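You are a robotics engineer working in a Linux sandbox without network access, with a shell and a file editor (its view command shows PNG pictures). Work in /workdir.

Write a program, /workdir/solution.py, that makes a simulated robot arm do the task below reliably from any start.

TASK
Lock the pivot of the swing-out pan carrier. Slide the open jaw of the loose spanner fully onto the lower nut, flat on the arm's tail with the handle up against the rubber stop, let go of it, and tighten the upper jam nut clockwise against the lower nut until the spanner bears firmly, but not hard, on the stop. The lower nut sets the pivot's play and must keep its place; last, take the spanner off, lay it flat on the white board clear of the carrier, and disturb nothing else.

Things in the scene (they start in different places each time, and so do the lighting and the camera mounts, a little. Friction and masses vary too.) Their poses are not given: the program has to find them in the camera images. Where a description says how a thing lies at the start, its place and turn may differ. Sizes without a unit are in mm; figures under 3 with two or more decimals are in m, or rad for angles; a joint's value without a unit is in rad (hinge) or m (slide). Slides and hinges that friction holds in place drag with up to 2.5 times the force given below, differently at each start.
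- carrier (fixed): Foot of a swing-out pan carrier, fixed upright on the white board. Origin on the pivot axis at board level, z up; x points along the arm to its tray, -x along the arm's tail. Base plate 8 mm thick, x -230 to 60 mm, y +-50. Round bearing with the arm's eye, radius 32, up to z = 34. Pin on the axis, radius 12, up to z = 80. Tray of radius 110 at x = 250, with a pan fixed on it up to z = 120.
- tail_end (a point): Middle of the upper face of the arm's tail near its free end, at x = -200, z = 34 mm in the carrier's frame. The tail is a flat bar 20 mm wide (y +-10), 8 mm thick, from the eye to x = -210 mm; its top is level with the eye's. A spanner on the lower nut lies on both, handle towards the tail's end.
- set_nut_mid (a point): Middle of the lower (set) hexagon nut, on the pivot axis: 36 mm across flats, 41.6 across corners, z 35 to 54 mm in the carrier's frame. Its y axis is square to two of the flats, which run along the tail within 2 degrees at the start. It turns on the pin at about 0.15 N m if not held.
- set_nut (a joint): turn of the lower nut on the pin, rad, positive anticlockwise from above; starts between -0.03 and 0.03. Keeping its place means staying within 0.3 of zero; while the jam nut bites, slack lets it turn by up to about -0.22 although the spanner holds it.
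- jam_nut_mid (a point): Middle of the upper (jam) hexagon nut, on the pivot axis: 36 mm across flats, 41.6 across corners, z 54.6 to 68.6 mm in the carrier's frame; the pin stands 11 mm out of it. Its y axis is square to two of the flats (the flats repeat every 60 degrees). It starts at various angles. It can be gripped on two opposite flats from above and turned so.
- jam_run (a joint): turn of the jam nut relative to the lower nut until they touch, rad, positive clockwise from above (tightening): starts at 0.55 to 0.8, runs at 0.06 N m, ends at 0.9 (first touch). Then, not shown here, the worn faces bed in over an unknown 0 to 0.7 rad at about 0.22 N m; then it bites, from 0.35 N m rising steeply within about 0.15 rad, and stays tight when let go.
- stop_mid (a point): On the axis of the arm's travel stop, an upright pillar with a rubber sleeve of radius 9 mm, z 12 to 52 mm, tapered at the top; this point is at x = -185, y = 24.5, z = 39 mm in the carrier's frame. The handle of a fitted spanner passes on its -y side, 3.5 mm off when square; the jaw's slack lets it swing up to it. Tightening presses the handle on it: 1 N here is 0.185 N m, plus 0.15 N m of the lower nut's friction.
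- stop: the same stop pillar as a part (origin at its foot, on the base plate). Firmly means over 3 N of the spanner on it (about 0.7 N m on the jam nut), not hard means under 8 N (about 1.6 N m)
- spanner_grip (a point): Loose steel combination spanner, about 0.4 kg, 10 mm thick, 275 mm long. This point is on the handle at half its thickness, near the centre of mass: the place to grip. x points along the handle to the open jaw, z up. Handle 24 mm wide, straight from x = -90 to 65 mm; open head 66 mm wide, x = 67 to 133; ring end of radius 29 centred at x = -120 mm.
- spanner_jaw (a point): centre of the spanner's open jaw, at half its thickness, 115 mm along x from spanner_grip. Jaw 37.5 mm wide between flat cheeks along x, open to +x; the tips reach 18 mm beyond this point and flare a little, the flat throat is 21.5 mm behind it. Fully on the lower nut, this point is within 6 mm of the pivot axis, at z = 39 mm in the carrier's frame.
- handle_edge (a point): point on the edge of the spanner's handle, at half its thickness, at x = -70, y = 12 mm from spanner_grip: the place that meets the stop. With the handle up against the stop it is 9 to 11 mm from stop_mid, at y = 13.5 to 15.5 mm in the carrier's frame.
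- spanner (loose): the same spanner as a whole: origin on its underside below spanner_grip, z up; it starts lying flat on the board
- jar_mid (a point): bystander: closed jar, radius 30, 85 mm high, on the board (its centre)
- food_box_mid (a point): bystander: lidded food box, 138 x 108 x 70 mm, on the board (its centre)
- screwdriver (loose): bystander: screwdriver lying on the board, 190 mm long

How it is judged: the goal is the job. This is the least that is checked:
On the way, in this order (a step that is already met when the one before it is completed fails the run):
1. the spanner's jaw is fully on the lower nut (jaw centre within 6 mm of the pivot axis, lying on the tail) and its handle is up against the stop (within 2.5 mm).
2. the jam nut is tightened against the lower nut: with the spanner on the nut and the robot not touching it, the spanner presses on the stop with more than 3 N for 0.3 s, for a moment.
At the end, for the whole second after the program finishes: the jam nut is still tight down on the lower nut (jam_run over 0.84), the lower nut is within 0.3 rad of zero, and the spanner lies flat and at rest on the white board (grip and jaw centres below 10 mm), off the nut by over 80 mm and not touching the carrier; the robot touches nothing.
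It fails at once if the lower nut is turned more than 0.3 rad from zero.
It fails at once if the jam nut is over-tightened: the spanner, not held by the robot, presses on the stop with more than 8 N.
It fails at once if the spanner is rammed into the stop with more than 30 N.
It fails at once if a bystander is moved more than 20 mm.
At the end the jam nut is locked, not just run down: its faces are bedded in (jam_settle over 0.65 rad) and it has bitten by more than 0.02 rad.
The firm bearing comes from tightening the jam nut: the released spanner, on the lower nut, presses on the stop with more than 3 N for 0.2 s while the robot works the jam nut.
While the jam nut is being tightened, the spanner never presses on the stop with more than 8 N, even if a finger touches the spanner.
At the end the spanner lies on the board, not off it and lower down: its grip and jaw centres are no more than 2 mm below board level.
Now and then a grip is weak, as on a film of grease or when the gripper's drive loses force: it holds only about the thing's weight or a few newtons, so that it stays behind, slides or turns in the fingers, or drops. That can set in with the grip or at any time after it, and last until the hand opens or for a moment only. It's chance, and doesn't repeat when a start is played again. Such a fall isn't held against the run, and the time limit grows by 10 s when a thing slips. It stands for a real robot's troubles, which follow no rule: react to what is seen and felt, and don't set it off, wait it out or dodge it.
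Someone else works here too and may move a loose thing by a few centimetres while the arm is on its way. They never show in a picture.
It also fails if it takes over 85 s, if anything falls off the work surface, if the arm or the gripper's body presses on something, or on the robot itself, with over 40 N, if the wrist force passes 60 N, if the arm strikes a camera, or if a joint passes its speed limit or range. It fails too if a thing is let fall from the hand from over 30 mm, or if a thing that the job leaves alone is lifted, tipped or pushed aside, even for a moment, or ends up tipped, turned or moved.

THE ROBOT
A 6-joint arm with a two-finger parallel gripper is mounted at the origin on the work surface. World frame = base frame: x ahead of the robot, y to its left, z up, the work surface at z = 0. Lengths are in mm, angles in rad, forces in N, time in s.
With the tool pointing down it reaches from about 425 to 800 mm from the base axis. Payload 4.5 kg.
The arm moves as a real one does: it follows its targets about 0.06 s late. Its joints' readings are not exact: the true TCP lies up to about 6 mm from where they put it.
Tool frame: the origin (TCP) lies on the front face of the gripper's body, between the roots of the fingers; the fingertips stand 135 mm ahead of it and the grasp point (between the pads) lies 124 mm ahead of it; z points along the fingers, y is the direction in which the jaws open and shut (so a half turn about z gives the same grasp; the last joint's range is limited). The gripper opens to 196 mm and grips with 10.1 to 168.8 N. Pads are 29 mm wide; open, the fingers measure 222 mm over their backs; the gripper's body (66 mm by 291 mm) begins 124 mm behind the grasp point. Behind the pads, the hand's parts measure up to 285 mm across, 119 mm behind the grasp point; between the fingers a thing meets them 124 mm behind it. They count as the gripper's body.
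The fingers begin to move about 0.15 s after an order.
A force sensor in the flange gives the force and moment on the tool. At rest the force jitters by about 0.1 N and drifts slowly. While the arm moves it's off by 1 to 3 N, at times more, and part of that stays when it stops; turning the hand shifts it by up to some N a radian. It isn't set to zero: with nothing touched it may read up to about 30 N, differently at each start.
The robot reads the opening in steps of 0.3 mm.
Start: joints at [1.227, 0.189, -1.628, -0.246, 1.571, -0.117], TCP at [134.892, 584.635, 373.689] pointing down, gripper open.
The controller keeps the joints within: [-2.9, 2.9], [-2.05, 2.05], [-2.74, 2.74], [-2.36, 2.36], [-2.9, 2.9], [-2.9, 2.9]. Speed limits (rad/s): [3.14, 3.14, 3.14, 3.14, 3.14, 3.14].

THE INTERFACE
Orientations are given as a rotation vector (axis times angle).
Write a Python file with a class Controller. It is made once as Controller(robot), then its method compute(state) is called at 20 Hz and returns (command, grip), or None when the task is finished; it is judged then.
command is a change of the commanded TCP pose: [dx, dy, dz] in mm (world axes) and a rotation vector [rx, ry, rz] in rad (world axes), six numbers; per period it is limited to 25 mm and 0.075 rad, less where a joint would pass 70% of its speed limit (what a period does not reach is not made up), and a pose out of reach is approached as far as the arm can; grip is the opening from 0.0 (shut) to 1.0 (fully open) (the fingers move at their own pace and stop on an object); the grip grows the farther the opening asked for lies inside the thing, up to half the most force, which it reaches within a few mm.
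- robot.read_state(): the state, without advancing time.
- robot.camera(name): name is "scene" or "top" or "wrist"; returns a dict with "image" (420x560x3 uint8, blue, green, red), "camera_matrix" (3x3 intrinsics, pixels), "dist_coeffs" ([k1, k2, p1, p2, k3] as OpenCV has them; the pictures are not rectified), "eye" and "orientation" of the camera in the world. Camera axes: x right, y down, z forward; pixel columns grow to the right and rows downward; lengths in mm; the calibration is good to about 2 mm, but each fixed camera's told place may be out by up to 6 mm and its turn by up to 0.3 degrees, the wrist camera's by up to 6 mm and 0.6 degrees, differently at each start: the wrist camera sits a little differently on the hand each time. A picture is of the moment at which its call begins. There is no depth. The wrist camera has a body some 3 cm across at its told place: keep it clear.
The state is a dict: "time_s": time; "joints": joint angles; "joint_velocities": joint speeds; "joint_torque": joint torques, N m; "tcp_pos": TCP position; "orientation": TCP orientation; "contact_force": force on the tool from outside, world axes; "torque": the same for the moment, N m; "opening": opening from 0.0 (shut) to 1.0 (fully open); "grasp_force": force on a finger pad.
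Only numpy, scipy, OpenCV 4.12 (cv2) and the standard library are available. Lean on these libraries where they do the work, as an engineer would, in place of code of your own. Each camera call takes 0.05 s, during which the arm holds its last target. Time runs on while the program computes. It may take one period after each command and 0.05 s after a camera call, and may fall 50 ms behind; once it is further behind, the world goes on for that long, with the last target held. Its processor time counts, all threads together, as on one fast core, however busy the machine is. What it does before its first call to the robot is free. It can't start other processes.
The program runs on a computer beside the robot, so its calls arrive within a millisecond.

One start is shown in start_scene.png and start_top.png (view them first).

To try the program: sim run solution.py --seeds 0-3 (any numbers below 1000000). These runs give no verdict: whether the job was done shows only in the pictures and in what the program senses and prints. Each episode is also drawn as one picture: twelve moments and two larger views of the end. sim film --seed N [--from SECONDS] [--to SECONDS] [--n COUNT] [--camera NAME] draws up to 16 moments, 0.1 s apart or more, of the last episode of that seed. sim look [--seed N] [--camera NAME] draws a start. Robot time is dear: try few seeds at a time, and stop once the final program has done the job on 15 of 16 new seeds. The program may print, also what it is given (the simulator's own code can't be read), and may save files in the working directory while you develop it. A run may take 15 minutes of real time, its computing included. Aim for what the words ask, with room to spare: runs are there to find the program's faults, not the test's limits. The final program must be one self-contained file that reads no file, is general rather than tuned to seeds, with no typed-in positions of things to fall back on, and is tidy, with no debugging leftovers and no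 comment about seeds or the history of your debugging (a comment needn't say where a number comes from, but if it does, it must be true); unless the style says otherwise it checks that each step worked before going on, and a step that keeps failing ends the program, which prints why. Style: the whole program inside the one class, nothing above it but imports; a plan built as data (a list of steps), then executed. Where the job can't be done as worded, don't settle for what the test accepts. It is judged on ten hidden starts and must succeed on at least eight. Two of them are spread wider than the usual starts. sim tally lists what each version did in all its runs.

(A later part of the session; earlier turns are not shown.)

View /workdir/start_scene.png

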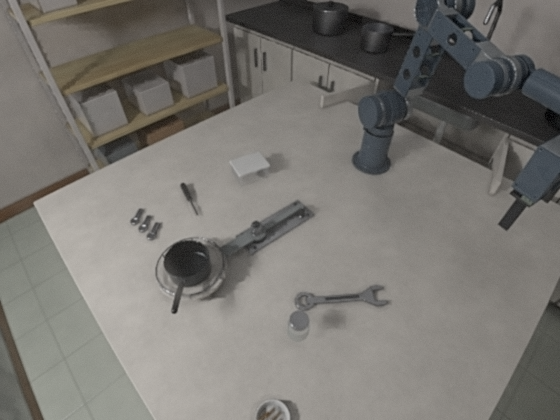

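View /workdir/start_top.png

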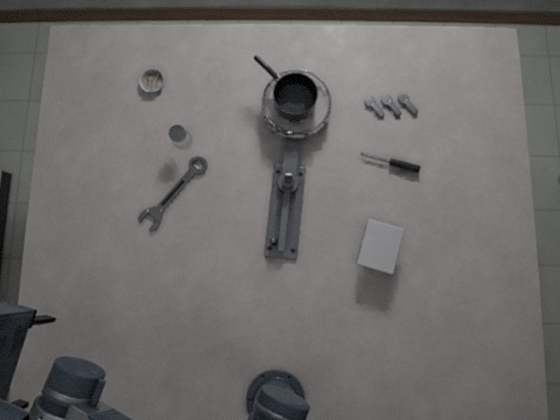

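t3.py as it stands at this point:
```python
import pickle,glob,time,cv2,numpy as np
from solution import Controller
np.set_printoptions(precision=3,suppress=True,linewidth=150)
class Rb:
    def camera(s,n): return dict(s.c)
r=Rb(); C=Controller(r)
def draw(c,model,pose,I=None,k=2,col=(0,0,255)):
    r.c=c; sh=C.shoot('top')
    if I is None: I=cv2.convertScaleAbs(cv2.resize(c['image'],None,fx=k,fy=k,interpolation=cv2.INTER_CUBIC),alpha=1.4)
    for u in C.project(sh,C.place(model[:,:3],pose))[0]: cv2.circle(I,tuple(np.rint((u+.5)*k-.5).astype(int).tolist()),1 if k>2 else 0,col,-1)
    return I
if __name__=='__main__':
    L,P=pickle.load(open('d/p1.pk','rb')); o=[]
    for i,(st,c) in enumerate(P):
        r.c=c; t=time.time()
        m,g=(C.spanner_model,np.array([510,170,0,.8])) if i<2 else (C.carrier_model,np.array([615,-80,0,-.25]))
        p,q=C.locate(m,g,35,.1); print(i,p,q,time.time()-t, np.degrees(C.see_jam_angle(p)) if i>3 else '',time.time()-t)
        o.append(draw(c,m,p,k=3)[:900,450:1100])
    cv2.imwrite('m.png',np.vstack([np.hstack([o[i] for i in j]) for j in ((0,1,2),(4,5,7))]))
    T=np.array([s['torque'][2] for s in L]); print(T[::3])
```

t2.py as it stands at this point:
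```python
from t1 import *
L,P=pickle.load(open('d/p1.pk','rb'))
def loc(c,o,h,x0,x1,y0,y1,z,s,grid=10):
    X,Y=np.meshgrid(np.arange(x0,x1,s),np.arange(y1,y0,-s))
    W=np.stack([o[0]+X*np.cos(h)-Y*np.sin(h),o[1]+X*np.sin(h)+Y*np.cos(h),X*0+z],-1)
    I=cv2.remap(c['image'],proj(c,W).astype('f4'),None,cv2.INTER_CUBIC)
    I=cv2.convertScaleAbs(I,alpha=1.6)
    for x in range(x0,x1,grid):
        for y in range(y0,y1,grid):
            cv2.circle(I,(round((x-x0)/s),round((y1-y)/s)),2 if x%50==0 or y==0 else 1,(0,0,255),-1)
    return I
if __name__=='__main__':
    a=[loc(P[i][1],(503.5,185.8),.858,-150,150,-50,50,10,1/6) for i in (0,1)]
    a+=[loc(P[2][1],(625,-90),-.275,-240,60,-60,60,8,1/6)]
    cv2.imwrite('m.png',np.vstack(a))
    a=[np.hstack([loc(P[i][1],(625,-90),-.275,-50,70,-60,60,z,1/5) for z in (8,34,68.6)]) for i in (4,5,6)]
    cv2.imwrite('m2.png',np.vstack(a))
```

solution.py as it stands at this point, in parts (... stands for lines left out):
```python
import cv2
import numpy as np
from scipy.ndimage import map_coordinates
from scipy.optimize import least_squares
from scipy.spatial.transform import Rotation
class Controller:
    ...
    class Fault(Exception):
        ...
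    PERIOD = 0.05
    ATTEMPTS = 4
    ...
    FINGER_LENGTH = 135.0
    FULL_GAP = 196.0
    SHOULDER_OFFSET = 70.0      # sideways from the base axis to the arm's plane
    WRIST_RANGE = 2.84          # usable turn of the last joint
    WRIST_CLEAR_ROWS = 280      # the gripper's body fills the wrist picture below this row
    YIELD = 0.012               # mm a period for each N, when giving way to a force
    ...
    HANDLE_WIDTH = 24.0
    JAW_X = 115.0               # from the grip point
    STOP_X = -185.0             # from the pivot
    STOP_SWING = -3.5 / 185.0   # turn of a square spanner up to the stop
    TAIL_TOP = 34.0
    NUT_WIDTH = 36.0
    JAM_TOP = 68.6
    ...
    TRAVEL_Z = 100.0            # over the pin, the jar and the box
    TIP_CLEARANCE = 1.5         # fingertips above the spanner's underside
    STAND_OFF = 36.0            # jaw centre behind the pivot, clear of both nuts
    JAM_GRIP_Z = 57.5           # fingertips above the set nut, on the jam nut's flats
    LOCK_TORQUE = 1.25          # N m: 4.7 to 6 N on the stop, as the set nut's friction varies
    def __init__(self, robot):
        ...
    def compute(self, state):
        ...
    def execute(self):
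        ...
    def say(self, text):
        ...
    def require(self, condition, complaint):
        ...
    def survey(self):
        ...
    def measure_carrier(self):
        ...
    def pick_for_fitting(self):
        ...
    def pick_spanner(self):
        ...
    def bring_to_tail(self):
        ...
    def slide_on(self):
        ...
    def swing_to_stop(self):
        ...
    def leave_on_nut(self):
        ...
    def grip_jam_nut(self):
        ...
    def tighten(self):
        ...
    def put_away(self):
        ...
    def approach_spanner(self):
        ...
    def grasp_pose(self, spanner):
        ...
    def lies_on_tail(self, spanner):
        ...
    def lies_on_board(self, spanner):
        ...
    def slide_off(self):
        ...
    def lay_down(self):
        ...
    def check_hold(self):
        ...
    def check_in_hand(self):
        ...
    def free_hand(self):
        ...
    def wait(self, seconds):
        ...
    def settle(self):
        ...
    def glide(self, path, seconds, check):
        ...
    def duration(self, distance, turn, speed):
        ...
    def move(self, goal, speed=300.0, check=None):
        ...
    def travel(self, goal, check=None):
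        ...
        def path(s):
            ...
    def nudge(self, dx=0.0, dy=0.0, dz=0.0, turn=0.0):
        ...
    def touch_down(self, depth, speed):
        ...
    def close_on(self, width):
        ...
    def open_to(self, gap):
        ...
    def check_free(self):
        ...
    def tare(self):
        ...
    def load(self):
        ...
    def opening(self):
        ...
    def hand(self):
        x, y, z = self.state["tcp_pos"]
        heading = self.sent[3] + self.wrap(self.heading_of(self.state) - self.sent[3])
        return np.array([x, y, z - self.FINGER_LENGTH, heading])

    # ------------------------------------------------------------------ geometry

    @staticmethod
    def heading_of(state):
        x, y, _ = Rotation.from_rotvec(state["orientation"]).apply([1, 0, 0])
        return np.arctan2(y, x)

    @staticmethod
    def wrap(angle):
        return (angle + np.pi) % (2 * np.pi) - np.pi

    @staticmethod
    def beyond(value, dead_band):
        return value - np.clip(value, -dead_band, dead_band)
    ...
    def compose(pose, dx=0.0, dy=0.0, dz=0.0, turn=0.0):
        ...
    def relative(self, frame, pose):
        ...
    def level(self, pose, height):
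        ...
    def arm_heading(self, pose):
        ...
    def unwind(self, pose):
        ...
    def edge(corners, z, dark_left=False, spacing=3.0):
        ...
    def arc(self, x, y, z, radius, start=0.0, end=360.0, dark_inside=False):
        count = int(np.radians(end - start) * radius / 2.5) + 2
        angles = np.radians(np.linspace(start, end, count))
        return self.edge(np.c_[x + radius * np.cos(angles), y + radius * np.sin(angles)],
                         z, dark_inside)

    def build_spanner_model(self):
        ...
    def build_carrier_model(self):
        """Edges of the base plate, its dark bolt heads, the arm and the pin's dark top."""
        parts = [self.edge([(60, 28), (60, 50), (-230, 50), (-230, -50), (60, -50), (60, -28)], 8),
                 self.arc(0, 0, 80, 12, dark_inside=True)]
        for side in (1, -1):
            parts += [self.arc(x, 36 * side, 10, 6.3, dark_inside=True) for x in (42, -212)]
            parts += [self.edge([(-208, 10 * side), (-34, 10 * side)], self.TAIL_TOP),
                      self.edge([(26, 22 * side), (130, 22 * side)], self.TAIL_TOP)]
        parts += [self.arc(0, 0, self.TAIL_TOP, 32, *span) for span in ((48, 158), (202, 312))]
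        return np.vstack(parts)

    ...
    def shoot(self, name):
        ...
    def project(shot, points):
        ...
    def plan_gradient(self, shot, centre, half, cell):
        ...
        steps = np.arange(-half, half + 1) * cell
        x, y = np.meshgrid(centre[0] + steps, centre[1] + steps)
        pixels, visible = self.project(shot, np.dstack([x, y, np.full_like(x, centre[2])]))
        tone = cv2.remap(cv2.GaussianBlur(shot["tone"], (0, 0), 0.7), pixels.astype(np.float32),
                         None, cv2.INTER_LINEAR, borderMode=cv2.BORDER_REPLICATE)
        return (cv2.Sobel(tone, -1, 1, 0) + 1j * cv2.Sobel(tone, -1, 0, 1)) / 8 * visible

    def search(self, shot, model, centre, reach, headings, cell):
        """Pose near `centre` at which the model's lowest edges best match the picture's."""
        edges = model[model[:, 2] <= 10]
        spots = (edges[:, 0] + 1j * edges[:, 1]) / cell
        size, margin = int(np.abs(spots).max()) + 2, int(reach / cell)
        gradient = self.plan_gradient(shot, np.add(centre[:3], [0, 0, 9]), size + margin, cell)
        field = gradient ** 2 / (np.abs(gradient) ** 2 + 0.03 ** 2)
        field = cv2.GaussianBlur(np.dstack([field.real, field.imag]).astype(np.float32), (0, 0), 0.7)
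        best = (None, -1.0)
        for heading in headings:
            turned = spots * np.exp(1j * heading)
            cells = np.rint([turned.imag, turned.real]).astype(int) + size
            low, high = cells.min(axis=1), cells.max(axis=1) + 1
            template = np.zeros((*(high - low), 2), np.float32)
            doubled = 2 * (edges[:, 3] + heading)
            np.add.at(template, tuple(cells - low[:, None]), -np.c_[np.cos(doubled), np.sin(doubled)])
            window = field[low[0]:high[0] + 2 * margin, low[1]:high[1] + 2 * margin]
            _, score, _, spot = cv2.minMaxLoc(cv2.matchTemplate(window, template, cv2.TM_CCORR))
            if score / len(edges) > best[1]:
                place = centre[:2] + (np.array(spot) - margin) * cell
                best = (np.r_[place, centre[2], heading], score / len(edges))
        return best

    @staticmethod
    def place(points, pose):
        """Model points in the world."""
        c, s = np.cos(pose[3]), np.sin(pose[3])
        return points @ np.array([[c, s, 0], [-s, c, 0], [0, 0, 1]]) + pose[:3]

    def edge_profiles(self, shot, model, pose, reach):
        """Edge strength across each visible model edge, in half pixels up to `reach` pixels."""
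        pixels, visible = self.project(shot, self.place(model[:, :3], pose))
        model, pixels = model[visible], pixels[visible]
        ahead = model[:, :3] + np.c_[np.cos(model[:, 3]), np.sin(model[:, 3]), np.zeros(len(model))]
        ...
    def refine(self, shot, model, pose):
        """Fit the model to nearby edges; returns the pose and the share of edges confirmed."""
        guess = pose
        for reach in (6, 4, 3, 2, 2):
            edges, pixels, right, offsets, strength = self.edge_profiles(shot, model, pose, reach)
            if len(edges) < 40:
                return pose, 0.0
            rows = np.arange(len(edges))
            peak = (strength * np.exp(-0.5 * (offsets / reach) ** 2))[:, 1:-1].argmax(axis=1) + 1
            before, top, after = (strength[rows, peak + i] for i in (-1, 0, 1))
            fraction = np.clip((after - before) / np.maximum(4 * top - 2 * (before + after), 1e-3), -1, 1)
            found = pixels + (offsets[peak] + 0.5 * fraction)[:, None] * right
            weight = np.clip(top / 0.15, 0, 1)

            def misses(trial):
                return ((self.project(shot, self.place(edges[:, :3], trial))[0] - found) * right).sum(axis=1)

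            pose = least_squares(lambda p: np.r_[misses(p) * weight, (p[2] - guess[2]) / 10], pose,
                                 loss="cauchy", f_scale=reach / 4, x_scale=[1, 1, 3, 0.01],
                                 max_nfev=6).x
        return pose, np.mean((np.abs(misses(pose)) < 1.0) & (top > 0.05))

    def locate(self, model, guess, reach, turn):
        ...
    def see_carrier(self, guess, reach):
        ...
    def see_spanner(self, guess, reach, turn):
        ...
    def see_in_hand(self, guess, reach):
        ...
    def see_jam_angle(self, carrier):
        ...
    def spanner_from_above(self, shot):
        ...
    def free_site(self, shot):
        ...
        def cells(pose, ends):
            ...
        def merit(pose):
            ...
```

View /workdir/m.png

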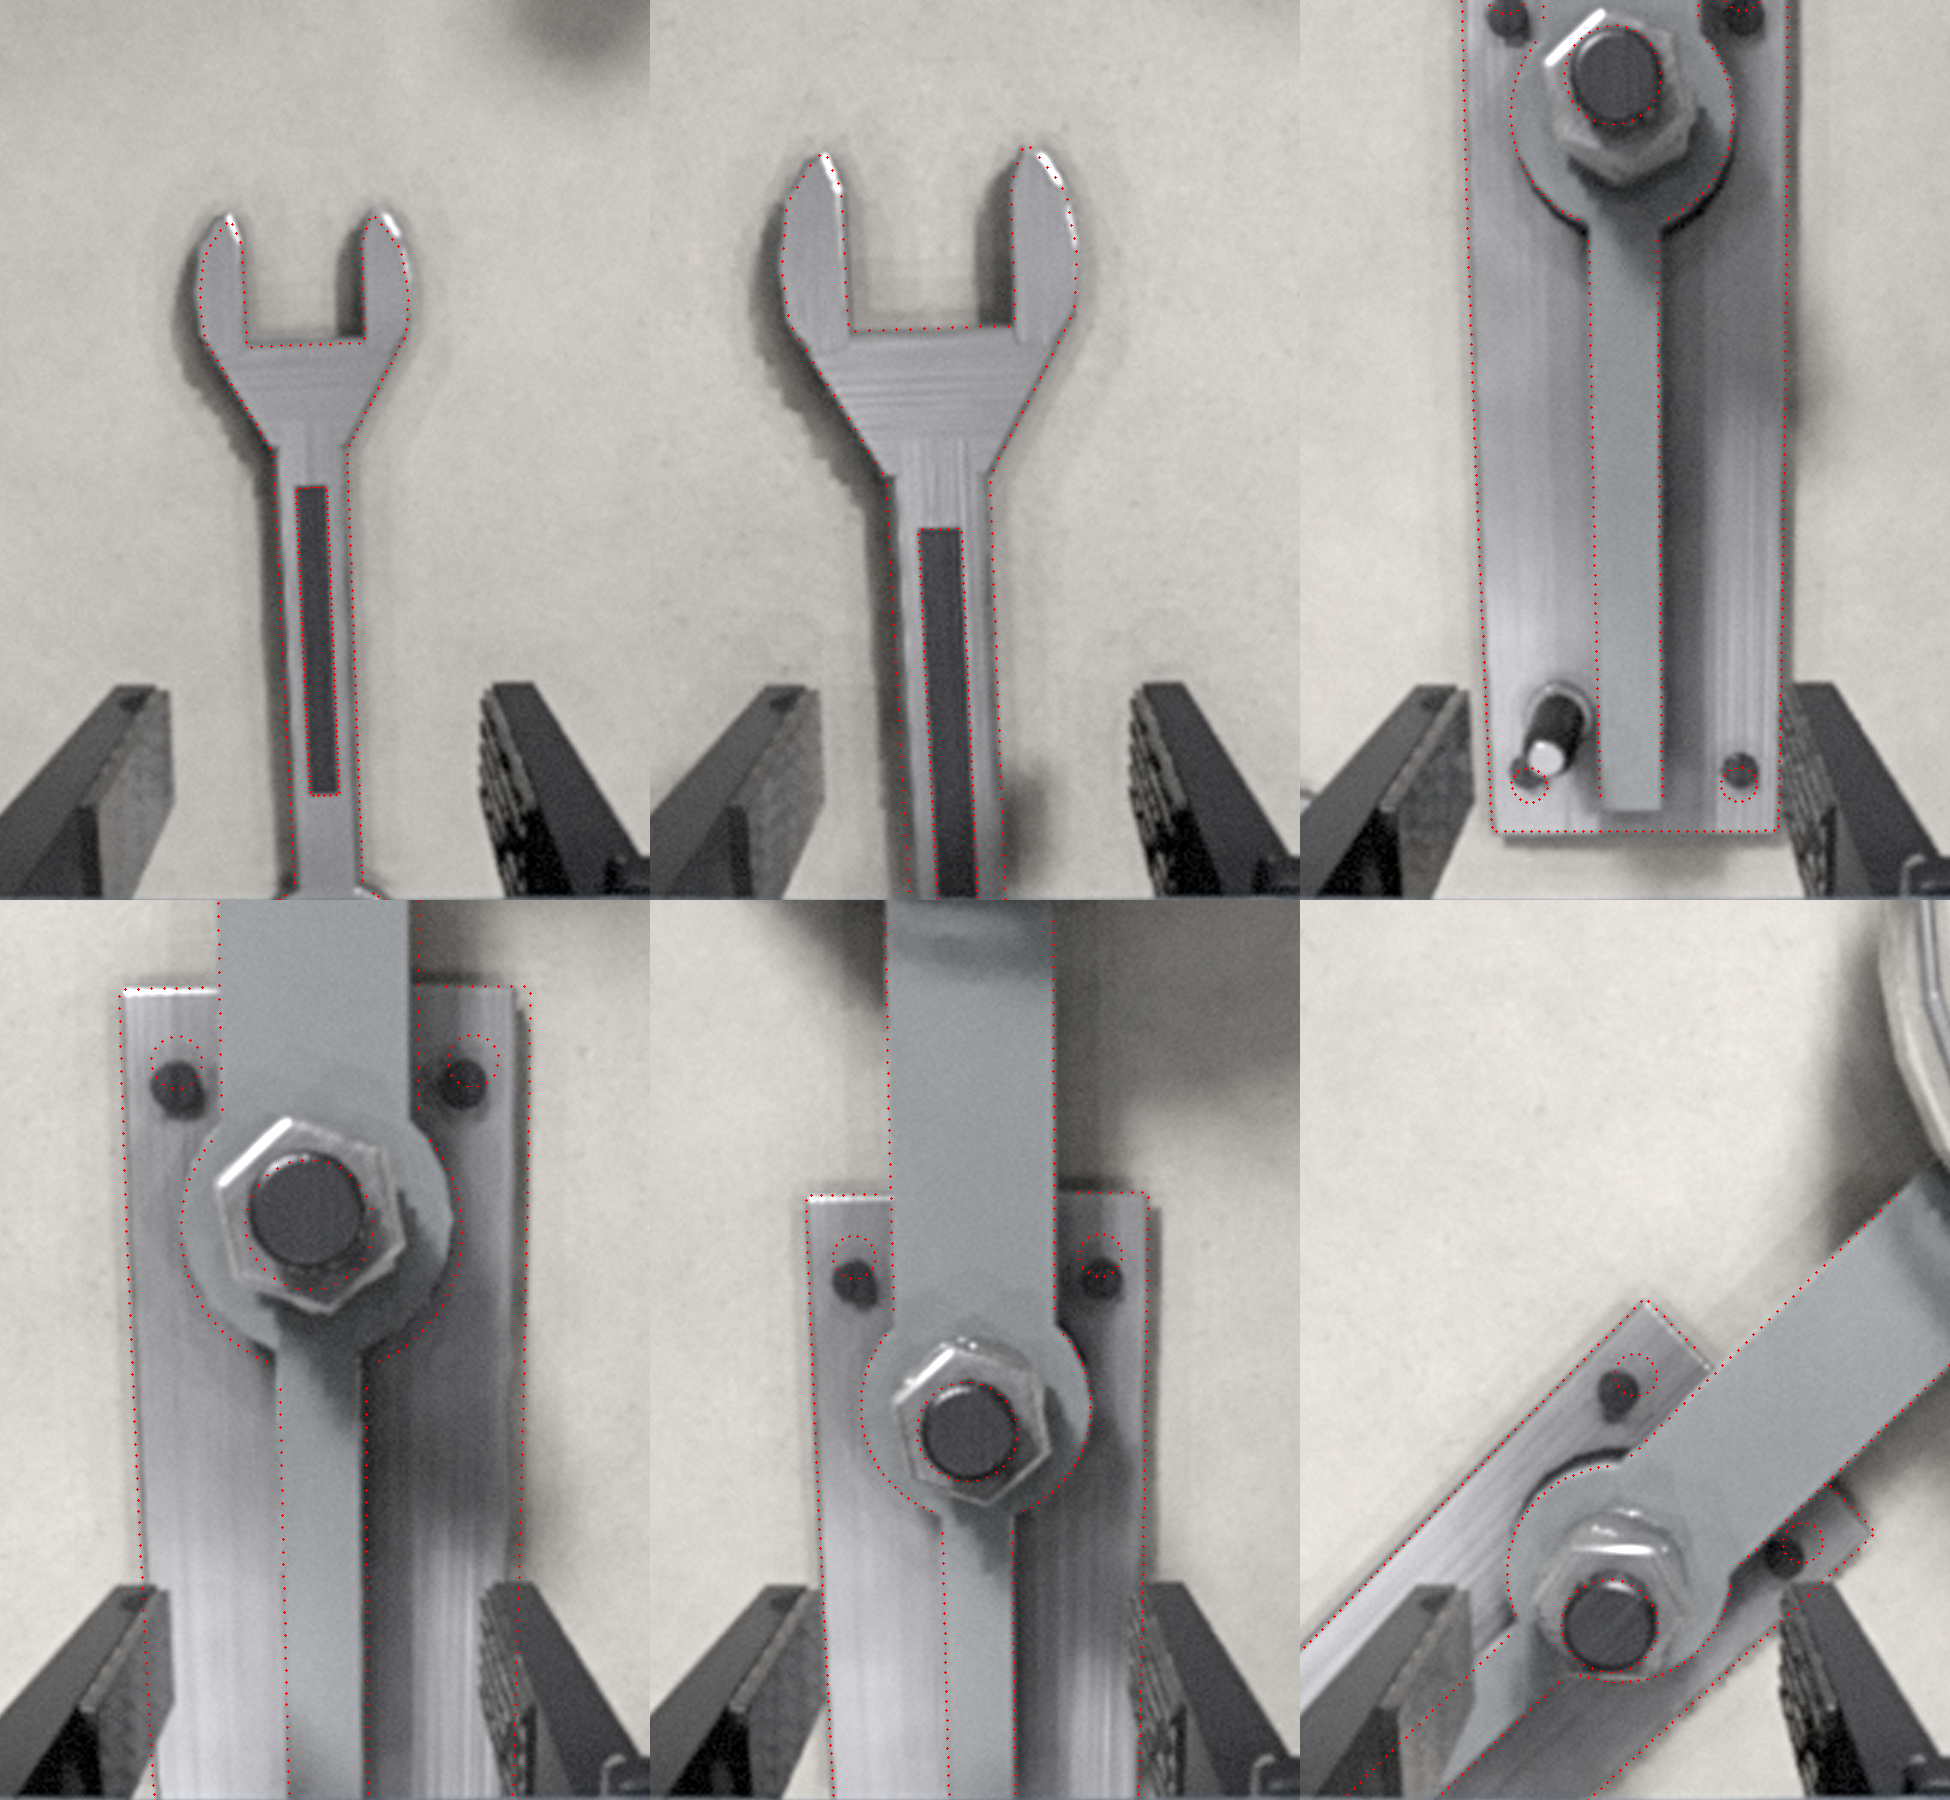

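```bash
cd /workdir; python3 - <<'E'
s=open('solution.py').read()
a=s.index('    def search(self'); b=s.index('    @staticmethod\n    def place')
s=s[:a]+'''    def search(self, shot, model, centre, reach, headings, cell):
        """Pose near `centre` at which the model's edges best line up with the picture's."""
        size, margin = int(np.hypot(*model[:, :2].T).max() / cell) + 2, int(reach / cell)
        layers = []
        for z in np.unique(model[:, 2]):
            gradient = self.plan_gradient(shot, np.add(centre[:3], [0, 0, z]), size + margin, cell)
            field = gradient ** 2 / (np.abs(gradient) ** 2 + 0.03 ** 2)
            field = np.dstack([field.real, field.imag]).astype(np.float32)
            layers.append((model[model[:, 2] == z], cv2.GaussianBlur(field, (0, 0), 0.6)))
        best = (None, -1.0)
        for heading in headings:
            total = 0.0
            for edges, field in layers:
                turned = (edges[:, 0] + 1j * edges[:, 1]) * np.exp(1j * heading) / cell
                cells = np.rint([turned.imag, turned.real]).astype(int) + size
                low, high = cells.min(axis=1), cells.max(axis=1) + 1
                template = np.zeros((*(high - low), 2), np.float32)
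                doubled = 2 * (edges[:, 3] + heading)
                np.add.at(template, tuple(cells - low[:, None]),
                          -np.c_[np.cos(doubled), np.sin(doubled)])
                window = field[low[0]:high[0] + 2 * margin, low[1]:high[1] + 2 * margin]
                total = total + cv2.matchTemplate(window, template, cv2.TM_CCORR)
            _, score, _, spot = cv2.minMaxLoc(total / len(model))
            if score > best[1]:
                place = centre[:2] + (np.array(spot) - margin) * cell
                best = (np.r_[place, centre[2], heading], score)
        return best

'''+s[b:]
s=s.replace("self.arc(x, 36 * side, 10, 6.3, dark_inside=True) for x in (42, -212)","self.arc(x, 36 * side, 9, 6.2, dark_inside=True) for x in (35, -205)")
s=s.replace("(-230, -50), (60, -50), (60, -28)], 8)","(-230, -50), (60, -50), (60, -28)], 8, spacing=5)").replace("36 * side, 9,","36 * side, 8,")
s=s.replace('''        count = int(np.radians(end - start) * radius / 2.5) + 2''','''        count = int(np.radians(end - start) * radius / (1.3 if dark_inside else 2.5)) + 2''')
s=s.replace("for reach in (6, 4, 3, 2, 2):","for reach in (4, 3, 2, 2):")
open('solution.py','w').write(s)
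E
python3 t3.py | head -9; cat > t4.py <<'E'
from t3 import *
from t2 import loc,P
a=[]
for i in (0,1):
    r.c=P[i][1]; p,q=C.locate(C.spanner_model,np.array([510,170,-3,.8]),35,.1)
    a.append(loc(P[i][1],p,p[3],-150,150,-40,40,7,1/6))
b=[]
for z in (8,34,80):
    r.c=P[4][1]; p,q=C.locate(C.carrier_model,np.array([615,-80,0,-.25]),35,.1)
    b.append(loc(P[4][1],p,p[3],-40,60,-60,60,z+p[2],1/6))
cv2.imwrite('m2.png',np.vstack(a+[np.hstack(b)[:,:1800]]))
E
python3 t4.py
```

View /workdir/m2.png

```text
0 [493.32  183.54   -4.19    0.889] 0.761744966442953 0.04236340522766113  0.04236435890197754
1 [495.238 184.056   3.446   0.888] 0.8268398268398268 0.037659645080566406  0.037660837173461914
2 [614.833 -84.852   1.552  -0.27 ] 0.6978922716627635 0.0751490592956543  0.0751500129699707
3 [613.849 -84.703  -1.442  -0.267] 0.7579365079365079 0.07310223579406738  0.07310318946838379
4 [615.516 -86.242  -2.374  -0.269] 0.7988505747126436 0.0724639892578125 56.0 0.09448409080505371
5 [614.692 -86.597  -3.999  -0.267] 0.7954545454545454 0.07190132141113281 55.0 0.09444022178649902
6 [614.089 -87.15   -2.824  -0.267] 0.7919463087248322 0.07206845283508301 55.0 0.09414529800415039
7 [615.51  -91.724  -3.412  -0.263] 0.7476923076923077 0.07329273223876953 59.00000000000001 0.09562849998474121
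8 [616.053 -82.653  -2.737  -0.274] 0.6697530864197531 0.07369065284729004 55.0 0.09593367576599121
```

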